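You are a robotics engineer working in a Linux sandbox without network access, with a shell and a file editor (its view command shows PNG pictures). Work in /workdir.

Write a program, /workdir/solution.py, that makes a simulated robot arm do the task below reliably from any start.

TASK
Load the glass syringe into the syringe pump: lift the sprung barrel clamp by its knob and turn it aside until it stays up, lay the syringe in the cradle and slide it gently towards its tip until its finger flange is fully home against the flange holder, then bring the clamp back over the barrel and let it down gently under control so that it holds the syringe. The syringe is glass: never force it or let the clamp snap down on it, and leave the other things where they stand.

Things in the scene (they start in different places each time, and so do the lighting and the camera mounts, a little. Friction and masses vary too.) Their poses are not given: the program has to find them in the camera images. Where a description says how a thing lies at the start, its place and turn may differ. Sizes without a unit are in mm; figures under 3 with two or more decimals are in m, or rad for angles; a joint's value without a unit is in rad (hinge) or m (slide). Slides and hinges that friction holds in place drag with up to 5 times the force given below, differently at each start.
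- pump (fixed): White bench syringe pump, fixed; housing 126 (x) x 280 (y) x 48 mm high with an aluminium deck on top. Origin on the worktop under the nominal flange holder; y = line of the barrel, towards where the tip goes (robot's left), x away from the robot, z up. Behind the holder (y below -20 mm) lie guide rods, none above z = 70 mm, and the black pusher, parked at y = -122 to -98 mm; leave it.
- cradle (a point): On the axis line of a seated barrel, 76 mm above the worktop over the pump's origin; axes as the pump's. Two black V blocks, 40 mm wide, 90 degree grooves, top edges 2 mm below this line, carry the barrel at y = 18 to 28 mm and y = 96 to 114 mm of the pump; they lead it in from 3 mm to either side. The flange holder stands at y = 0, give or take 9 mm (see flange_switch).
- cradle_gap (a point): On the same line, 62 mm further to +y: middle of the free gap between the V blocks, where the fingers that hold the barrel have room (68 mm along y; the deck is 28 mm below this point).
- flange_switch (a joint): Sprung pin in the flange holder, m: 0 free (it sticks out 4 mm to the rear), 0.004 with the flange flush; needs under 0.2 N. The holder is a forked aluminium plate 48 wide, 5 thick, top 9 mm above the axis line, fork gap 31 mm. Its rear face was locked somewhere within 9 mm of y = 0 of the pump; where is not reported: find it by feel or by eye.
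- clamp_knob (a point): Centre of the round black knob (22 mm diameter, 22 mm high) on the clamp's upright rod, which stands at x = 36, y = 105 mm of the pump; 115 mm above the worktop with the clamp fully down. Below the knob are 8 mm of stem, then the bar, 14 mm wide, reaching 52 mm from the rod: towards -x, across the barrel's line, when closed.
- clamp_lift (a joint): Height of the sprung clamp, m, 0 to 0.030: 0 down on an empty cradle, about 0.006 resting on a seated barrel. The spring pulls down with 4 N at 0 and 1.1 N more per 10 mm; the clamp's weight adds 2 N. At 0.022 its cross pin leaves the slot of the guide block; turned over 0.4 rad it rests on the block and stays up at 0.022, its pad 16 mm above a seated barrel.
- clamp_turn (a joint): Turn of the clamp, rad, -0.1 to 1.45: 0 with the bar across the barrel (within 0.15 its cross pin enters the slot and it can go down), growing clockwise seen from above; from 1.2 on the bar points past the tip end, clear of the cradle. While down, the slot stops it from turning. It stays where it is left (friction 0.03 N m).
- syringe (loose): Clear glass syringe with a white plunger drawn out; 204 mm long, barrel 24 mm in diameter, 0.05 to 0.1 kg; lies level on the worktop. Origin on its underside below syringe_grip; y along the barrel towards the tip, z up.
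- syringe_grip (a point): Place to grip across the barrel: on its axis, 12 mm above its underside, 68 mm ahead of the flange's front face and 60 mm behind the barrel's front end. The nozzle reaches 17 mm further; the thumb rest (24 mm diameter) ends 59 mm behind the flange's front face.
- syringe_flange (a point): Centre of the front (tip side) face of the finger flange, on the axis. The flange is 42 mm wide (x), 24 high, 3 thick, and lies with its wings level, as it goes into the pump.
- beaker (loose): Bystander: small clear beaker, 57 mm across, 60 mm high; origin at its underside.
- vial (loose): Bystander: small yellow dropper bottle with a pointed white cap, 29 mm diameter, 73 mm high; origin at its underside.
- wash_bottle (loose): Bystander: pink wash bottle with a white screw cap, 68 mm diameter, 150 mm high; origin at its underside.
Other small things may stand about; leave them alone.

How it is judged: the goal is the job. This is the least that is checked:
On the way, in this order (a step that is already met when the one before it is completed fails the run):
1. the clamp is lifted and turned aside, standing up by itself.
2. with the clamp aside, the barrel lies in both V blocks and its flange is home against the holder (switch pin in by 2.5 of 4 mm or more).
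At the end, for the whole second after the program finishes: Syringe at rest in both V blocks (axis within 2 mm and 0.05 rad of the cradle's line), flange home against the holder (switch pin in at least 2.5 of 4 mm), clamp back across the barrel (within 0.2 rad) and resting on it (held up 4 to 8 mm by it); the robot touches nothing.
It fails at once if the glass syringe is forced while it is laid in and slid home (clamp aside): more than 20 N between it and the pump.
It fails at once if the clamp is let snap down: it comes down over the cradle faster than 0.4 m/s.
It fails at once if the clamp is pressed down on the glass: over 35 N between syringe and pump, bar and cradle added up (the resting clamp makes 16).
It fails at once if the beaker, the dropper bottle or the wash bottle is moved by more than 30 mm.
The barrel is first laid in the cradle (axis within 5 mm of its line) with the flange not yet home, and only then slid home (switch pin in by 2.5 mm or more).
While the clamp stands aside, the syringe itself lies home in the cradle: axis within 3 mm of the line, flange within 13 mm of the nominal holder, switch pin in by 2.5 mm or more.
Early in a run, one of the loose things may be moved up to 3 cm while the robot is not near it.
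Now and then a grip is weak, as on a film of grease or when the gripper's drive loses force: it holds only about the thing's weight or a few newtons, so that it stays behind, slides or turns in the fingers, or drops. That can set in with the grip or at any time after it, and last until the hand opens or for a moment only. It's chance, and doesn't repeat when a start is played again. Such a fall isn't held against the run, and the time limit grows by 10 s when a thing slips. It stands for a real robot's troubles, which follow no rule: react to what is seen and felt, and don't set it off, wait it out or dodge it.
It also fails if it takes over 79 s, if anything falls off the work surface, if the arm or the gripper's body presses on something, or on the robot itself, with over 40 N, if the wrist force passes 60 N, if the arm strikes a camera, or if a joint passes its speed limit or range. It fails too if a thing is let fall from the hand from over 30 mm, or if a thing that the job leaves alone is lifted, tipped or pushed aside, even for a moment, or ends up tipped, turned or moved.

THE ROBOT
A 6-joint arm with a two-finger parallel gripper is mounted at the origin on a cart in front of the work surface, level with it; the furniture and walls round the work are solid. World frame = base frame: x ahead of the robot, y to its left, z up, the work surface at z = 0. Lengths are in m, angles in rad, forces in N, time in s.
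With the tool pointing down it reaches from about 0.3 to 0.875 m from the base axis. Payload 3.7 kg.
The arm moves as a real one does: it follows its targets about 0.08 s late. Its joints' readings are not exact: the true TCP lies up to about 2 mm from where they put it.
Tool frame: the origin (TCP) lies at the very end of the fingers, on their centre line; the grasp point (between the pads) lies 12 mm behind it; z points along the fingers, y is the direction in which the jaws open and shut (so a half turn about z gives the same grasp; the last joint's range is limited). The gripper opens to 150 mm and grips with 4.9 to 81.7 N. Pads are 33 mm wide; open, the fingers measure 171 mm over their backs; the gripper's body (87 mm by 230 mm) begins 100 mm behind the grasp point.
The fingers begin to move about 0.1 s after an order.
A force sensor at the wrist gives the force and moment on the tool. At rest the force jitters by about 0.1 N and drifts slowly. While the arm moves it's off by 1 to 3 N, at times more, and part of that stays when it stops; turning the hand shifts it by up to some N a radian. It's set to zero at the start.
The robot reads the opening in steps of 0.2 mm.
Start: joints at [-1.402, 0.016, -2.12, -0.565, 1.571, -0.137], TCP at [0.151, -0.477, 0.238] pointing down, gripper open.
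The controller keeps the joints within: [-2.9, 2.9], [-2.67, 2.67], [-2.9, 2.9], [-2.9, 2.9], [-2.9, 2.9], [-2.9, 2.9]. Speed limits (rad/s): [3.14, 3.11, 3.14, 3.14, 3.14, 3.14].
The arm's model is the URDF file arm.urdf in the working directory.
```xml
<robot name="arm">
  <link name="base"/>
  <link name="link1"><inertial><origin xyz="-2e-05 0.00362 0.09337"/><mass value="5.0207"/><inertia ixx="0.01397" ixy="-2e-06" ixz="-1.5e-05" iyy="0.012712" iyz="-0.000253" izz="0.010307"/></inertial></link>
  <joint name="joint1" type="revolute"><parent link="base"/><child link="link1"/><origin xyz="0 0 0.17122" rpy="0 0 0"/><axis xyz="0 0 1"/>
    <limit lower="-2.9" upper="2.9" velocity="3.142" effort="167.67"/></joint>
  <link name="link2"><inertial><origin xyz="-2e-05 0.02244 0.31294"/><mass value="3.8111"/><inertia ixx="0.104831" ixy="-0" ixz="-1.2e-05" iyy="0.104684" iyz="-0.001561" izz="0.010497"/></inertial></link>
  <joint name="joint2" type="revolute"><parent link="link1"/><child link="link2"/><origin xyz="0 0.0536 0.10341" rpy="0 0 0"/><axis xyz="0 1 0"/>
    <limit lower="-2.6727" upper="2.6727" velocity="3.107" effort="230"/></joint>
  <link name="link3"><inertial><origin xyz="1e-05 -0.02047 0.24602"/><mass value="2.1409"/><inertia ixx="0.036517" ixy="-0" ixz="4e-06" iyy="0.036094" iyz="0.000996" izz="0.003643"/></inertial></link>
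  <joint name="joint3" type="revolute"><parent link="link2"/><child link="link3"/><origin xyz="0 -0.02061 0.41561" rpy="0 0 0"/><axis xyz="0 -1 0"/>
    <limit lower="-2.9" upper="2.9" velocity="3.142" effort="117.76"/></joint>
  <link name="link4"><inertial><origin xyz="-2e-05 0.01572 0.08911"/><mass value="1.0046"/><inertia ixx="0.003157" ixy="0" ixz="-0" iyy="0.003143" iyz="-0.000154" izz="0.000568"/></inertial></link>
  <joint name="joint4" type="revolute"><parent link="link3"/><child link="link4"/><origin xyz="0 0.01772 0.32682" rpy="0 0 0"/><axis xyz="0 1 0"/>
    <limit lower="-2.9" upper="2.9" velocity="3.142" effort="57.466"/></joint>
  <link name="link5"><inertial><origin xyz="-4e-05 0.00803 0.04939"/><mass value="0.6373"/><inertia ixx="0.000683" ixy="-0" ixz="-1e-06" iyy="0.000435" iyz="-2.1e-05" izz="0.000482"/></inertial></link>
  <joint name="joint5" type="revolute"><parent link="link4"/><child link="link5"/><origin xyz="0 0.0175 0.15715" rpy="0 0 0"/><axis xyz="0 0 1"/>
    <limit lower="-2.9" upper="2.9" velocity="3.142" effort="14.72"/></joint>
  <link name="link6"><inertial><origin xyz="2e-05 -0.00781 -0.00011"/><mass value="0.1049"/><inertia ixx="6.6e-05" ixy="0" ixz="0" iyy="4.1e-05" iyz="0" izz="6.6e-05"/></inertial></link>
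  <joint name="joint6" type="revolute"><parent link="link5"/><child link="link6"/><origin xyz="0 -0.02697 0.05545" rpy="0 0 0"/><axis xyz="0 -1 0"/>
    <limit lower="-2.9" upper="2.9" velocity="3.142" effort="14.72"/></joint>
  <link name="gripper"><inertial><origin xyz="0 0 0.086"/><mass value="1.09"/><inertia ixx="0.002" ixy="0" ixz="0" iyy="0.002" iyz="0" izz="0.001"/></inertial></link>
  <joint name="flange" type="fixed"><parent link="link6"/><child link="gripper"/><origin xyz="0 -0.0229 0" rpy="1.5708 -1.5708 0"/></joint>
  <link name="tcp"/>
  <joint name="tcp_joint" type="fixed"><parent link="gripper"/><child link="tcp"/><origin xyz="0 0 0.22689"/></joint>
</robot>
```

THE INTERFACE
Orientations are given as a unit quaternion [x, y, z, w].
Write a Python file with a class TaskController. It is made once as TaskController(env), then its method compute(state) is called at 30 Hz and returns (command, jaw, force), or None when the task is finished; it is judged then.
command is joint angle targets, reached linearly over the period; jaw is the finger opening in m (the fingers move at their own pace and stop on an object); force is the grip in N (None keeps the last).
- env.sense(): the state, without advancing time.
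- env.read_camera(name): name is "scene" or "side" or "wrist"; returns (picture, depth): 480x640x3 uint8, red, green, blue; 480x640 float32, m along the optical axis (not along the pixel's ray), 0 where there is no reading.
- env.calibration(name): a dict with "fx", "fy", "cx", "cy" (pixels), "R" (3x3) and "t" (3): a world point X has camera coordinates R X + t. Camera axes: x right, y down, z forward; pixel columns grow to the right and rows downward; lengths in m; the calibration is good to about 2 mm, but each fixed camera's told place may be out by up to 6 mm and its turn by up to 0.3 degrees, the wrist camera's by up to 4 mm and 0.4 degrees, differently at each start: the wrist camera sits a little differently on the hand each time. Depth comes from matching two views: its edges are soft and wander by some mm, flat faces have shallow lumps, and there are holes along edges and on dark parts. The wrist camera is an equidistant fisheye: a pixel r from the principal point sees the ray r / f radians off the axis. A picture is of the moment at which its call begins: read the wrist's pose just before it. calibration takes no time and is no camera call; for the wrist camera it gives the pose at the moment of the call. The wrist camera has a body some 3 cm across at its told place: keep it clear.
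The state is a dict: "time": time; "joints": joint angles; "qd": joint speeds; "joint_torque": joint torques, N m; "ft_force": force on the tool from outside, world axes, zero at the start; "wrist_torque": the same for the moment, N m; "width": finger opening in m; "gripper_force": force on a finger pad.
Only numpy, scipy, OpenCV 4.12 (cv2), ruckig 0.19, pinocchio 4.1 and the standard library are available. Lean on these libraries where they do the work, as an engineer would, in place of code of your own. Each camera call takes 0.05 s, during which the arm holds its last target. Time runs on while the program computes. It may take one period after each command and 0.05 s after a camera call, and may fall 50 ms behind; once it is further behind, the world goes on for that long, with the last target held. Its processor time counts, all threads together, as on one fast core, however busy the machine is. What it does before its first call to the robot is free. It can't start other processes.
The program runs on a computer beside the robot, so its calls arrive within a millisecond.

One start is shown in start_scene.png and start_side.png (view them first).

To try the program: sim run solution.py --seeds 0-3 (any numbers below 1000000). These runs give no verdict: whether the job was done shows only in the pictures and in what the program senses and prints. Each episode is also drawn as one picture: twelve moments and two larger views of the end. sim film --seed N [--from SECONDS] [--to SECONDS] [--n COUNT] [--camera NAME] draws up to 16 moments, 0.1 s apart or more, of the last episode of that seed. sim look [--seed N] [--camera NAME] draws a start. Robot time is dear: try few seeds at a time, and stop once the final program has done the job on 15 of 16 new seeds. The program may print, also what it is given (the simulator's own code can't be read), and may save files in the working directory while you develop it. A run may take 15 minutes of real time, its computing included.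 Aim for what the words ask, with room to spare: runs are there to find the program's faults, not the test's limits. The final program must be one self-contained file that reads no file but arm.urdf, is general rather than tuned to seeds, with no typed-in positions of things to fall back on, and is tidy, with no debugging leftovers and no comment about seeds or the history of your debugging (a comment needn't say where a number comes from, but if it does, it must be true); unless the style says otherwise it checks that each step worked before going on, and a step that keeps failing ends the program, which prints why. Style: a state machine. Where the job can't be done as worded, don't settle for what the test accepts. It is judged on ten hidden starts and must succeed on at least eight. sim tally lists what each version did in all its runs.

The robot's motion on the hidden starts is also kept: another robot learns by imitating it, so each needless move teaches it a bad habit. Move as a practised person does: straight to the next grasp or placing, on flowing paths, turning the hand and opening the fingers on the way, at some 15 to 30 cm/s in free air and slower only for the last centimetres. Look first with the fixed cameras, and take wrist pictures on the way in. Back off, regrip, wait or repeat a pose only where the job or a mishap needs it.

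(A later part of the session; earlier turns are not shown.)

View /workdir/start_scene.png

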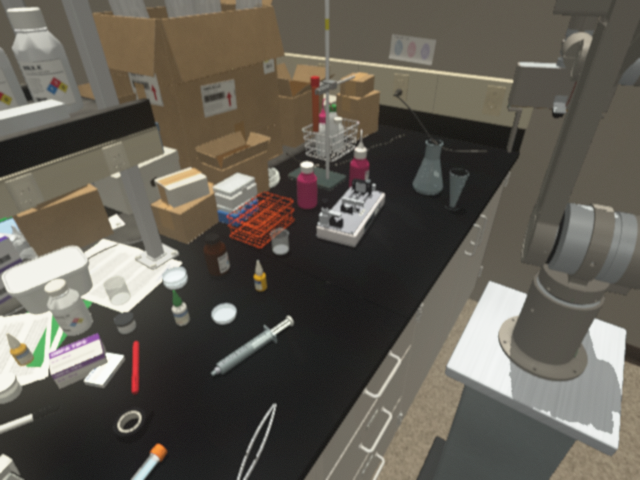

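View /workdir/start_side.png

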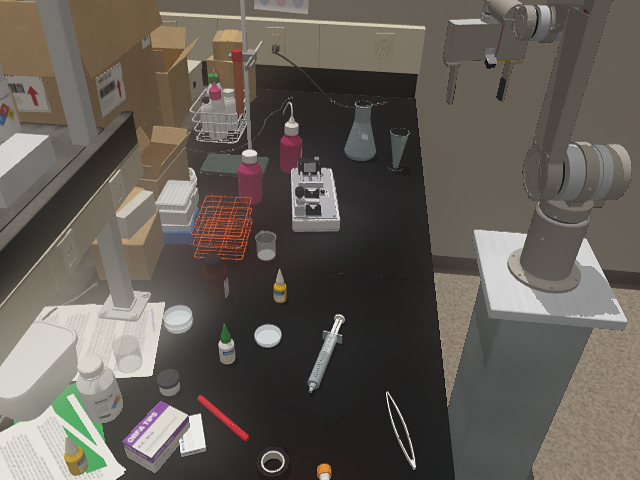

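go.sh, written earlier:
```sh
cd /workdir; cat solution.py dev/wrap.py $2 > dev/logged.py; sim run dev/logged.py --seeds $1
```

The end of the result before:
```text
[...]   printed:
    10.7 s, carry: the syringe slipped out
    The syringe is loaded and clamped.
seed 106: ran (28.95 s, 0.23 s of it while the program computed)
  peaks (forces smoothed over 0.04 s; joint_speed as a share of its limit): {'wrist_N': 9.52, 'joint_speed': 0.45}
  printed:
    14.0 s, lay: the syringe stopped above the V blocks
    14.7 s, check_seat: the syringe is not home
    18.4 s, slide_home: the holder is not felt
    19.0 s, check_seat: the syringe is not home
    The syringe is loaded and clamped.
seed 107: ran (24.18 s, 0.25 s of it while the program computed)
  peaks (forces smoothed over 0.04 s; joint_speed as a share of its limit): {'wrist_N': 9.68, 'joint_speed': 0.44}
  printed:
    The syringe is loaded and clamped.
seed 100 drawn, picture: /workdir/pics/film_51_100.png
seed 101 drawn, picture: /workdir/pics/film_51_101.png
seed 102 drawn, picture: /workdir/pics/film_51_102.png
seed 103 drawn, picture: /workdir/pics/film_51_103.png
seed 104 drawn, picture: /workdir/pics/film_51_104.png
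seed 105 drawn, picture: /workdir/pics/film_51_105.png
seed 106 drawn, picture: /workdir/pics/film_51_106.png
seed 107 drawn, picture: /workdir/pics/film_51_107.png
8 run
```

```bash
cd /workdir; cat > dev/ends.py <<'E'
import cv2,glob,sys,numpy as np
I=[]
for s in range(int(sys.argv[1]),int(sys.argv[2])+1):
    im=cv2.imread(sorted(glob.glob(f'pics/film_*_{s}.png'))[-1]);a=cv2.resize(im[840:975,245:470],None,fx=3,fy=3,interpolation=cv2.INTER_CUBIC);b=cv2.resize(im[760:1125,760:1050],(322,405))
    cv2.putText(a,str(s),(5,25),0,.9,(0,255,0),2);I.append(np.hstack([a,b]))
cv2.imwrite('a.png',np.vstack([np.hstack(I[i:i+2]) for i in range(0,len(I),2)]))
E
python dev/ends.py 100 107; sim film --seed 106 --from 13 --to 22 --n 16 --camera wrist | sed 's/picture: //' | xargs -I{} cp {} b.png
```

View /workdir/a.png

View /workdir/b.png

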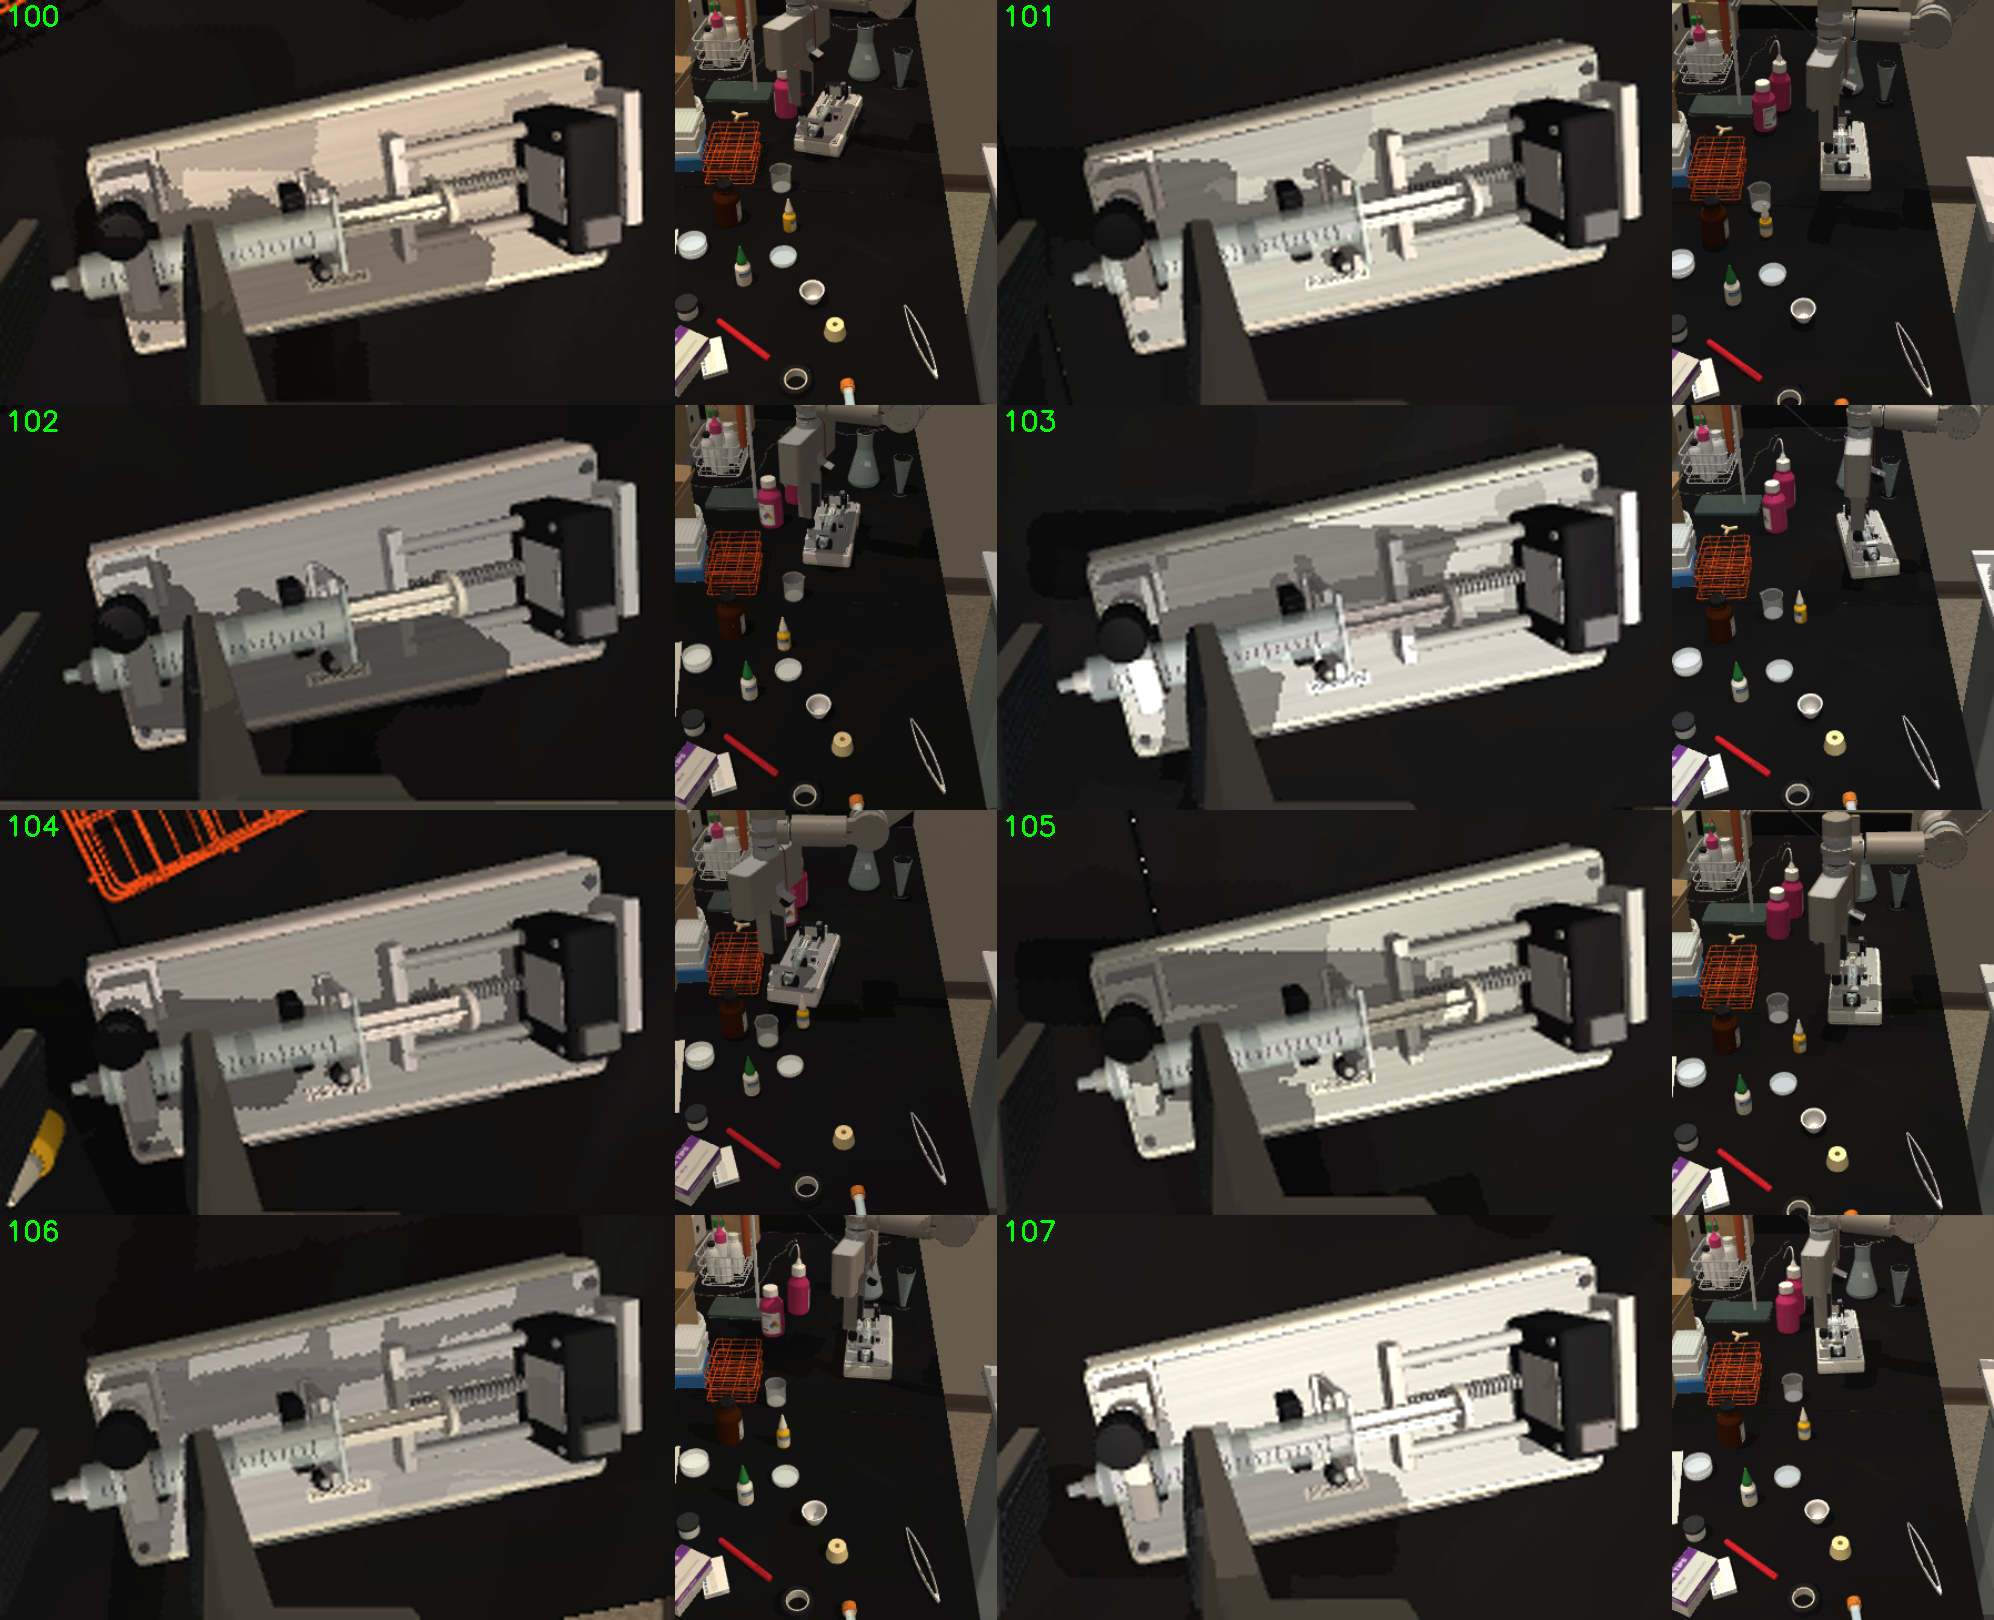

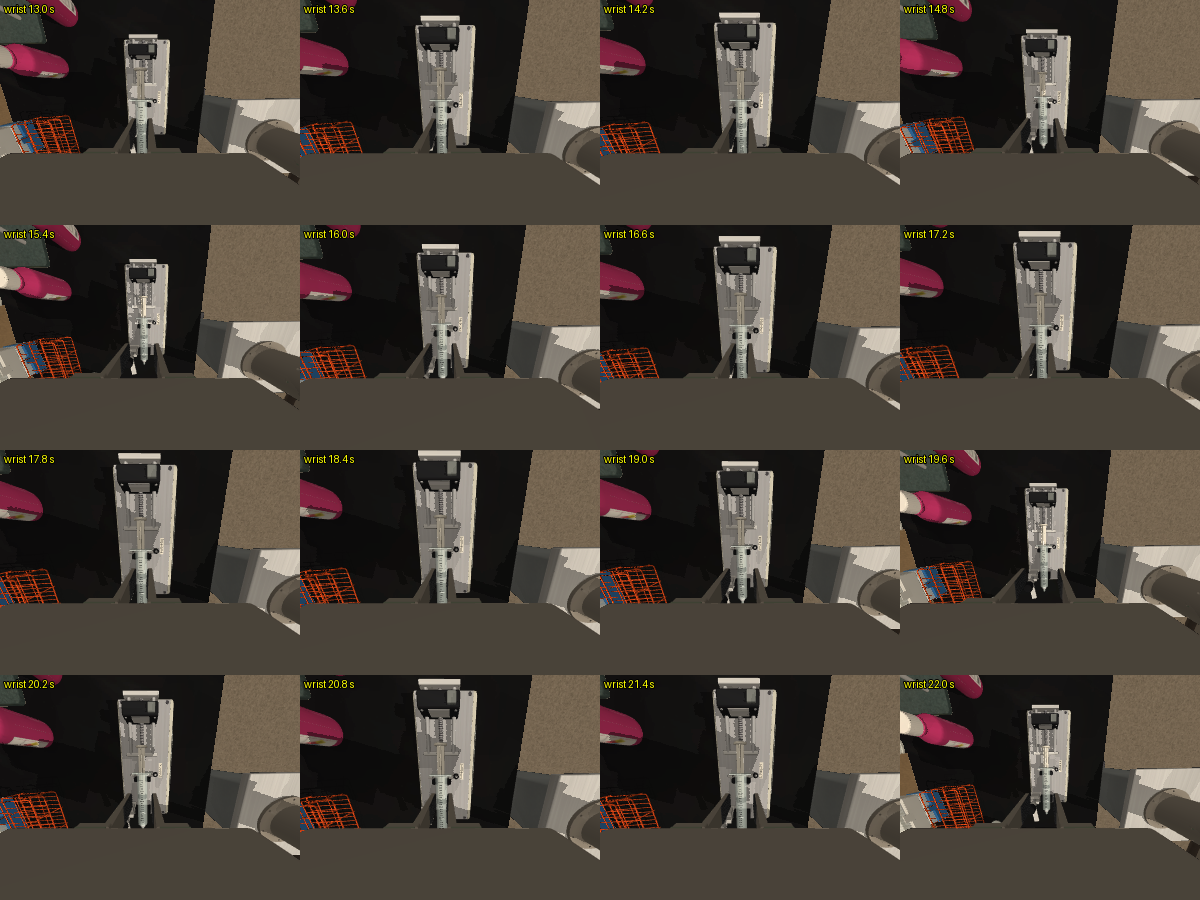

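```bash
cd /workdir; bash dev/go.sh 106 | grep -v drawn; sim run solution.py --seeds 108-115 | grep -v drawn; python dev/ends.py 108 115; sim tally
```

View /workdir/a.png

```text
seed 106: ran (24.25 s, 0.25 s of it while the program computed)
  peaks (forces smoothed over 0.04 s; joint_speed as a share of its limit): {'wrist_N': 9.43, 'joint_speed': 0.45}
  printed:
    The syringe is loaded and clamped.
    survey@0.0(0.0N) reach_knob@0.4(3.4N) grip_knob@2.9(2.4N) open_clamp@4.1(10.3N) check_open@6.8(4.2N) reach_syringe@7.4(3.6N) carry@10.4(3.2N) lower@12.5(2.9N) lay@13.6(1.3N) [ 0.2 -9.1  0.1] slide_home@14.9(2.9N) [ 0.2  1.7 -0.2] check_seat@16.3(5.4N) grip_knob@16.9(4.9N) close_clamp@18.5(10.3N) check_closed@22.0(3.5N) @22.9(1.0N)
    clamp 0.0055 0.005 holder 0.0085 syr [0.5006 0.1863 0.0117] -0.20 pump [ 0.4711 -0.183  -0.0002] -0.01
    data/r_55831.pkl
1 run
seed 108: ran (24.54 s, 0.24 s of it while the program computed)
  peaks (forces smoothed over 0.04 s; joint_speed as a share of its limit): {'wrist_N': 9.55, 'joint_speed': 0.45}
  printed:
    The syringe is loaded and clamped.
seed 109: ran (23.81 s, 0.24 s of it while the program computed)
  peaks (forces smoothed over 0.04 s; joint_speed as a share of its limit): {'wrist_N': 9.68, 'joint_speed': 0.44}
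  printed:
    The syringe is loaded and clamped.
seed 110: ran (24.67 s, 0.23 s of it while the program computed)
  peaks (forces smoothed over 0.04 s; joint_speed as a share of its limit): {'wrist_N': 9.63, 'joint_speed': 0.44}
  printed:
    The syringe is loaded and clamped.
seed 111: ran (23.4 s, 0.23 s of it while the program computed)
  peaks (forces smoothed over 0.04 s; joint_speed as a share of its limit): {'wrist_N': 9.52, 'joint_speed': 0.45}
  printed:
    The syringe is loaded and clamped.
seed 112: ran (24.07 s, 0.24 s of it while the program computed)
  peaks (forces smoothed over 0.04 s; joint_speed as a share of its limit): {'wrist_N': 9.59, 'joint_speed': 0.44}
  printed:
    The syringe is loaded and clamped.
seed 113: ran (24.5 s, 0.23 s of it while the program computed)
  peaks (forces smoothed over 0.04 s; joint_speed as a share of its limit): {'wrist_N': 9.8, 'joint_speed': 0.45}
  printed:
    The syringe is loaded and clamped.
seed 114: ran (23.61 s, 0.24 s of it while the program computed)
  peaks (forces smoothed over 0.04 s; joint_speed as a share of its limit): {'wrist_N': 9.52, 'joint_speed': 0.49}
  printed:
    The syringe is loaded and clamped.
seed 115: ran (23.84 s, 0.24 s of it while the program computed)
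  peaks (forces smoothed over 0.04 s; joint_speed as a share of its limit): {'wrist_N': 9.53, 'joint_speed': 0.44}
  printed:
    The syringe is loaded and clamped.
8 run
version 1, dev/grab.py: 6 runs, on seeds 0-5; peak wrist force 0 N, highest fall 0 mm, largest shift of a thing to be left alone 0 mm
version 2, dev/tour.py: 4 runs, on seeds 0-3; peak wrist force 4 N, highest fall 0 mm, largest shift of a thing to be left alone 0 mm
version 3, dev/logged.py: 2 runs, on seeds 0-1; peak wrist force 11 N, highest fall 0 mm, largest shift of a thing to be left alone 0 mm
version 4, dev/logged.py: 6 runs, on seeds 2-7; peak wrist force 10 N, highest fall 0 mm, largest shift of a thing to be left alone 0 mm
version 5, dev/logged.py: 8 runs, on seeds 8-15; peak wrist force 10 N, highest fall 0 mm, largest shift of a thing to be left alone 0 mm
version 6, dev/logged.py: 6 runs, on seeds 8-13; peak wrist force 18 N, highest fall 127 mm, largest shift of a thing to be left alone 0 mm
version 7, dev/logged.py: 2 runs, on seeds 8,10; peak wrist force 11 N, highest fall 144 mm, largest shift of a thing to be left alone 0 mm
version 8, dev/logged.py: 1 runs, on seeds 10; peak wrist force 61 N, highest fall 14 mm, largest shift of a thing to be left alone 0 mm
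version 9, dev/logged.py: 4 runs, on seeds 10,13-15; peak wrist force 13 N, highest fall 97 mm, largest shift of a thing to be left alone 0 mm
version 10, dev/logged.py: 4 runs, on seeds 9-10,12,15; peak wrist force 11 N, highest fall 95 mm, largest shift of a thing to be left alone 0 mm
version 11, solution.py as it stands: 16 runs, on seeds 100-115; peak wrist force 10 N, highest fall 0 mm, largest shift of a thing to be left alone 0 mm
version 12, dev/logged.py: 1 runs, on seeds 106; peak wrist force 9 N, highest fall 0 mm, largest shift of a thing to be left alone 0 mm
```

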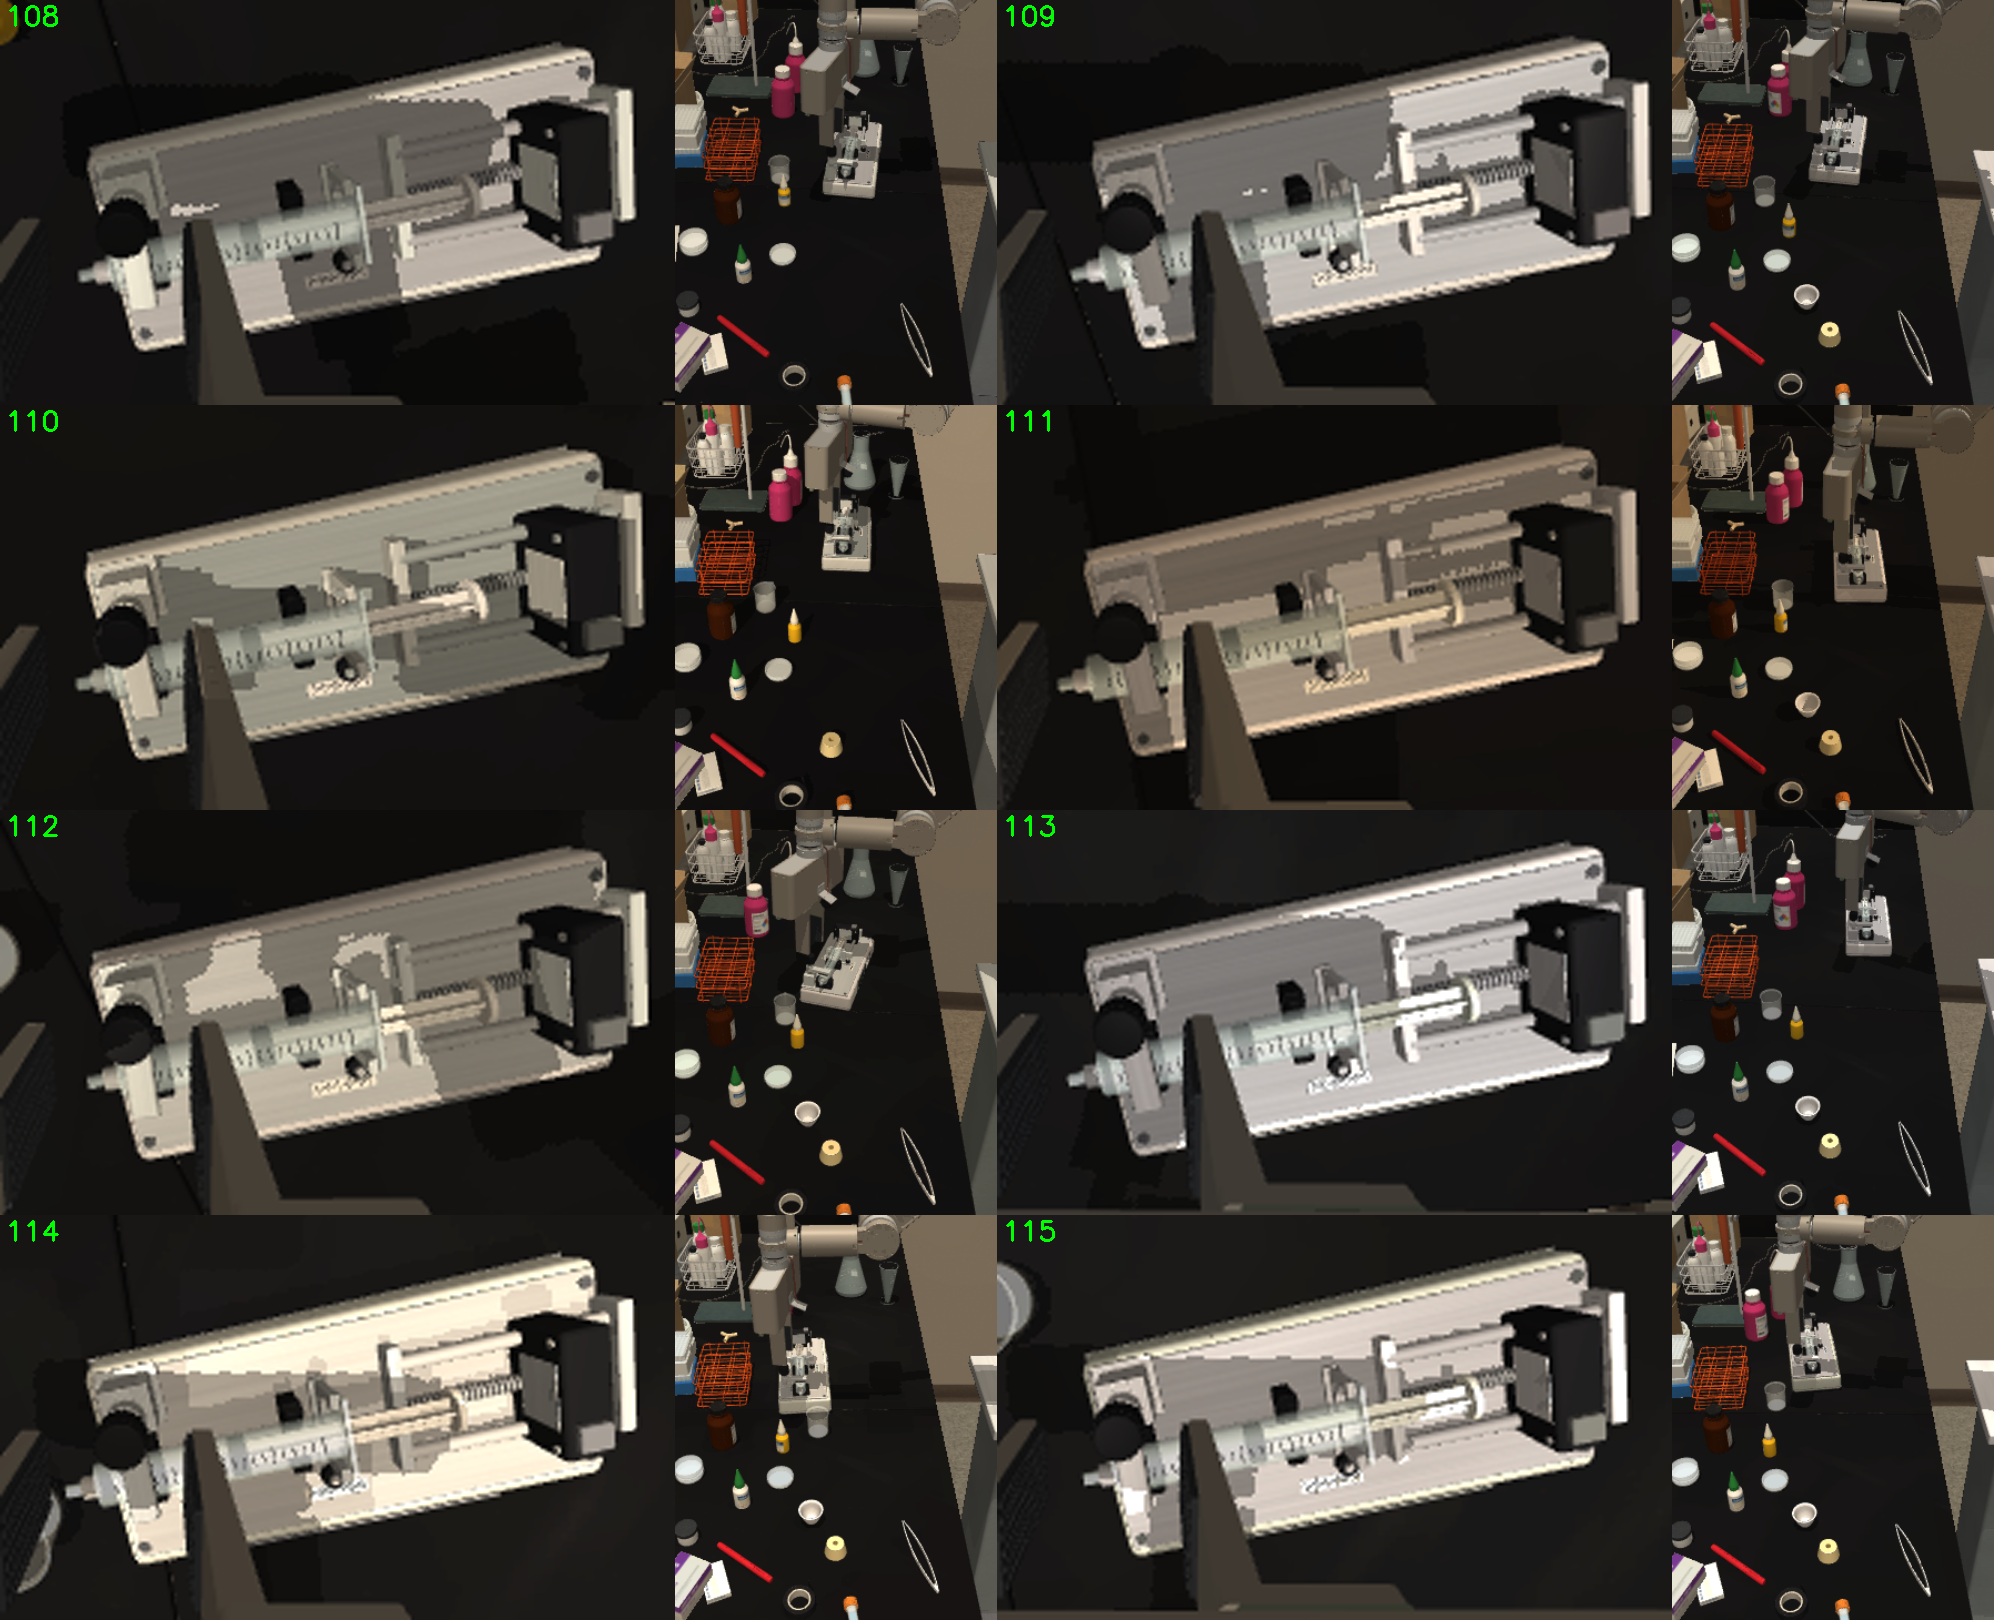

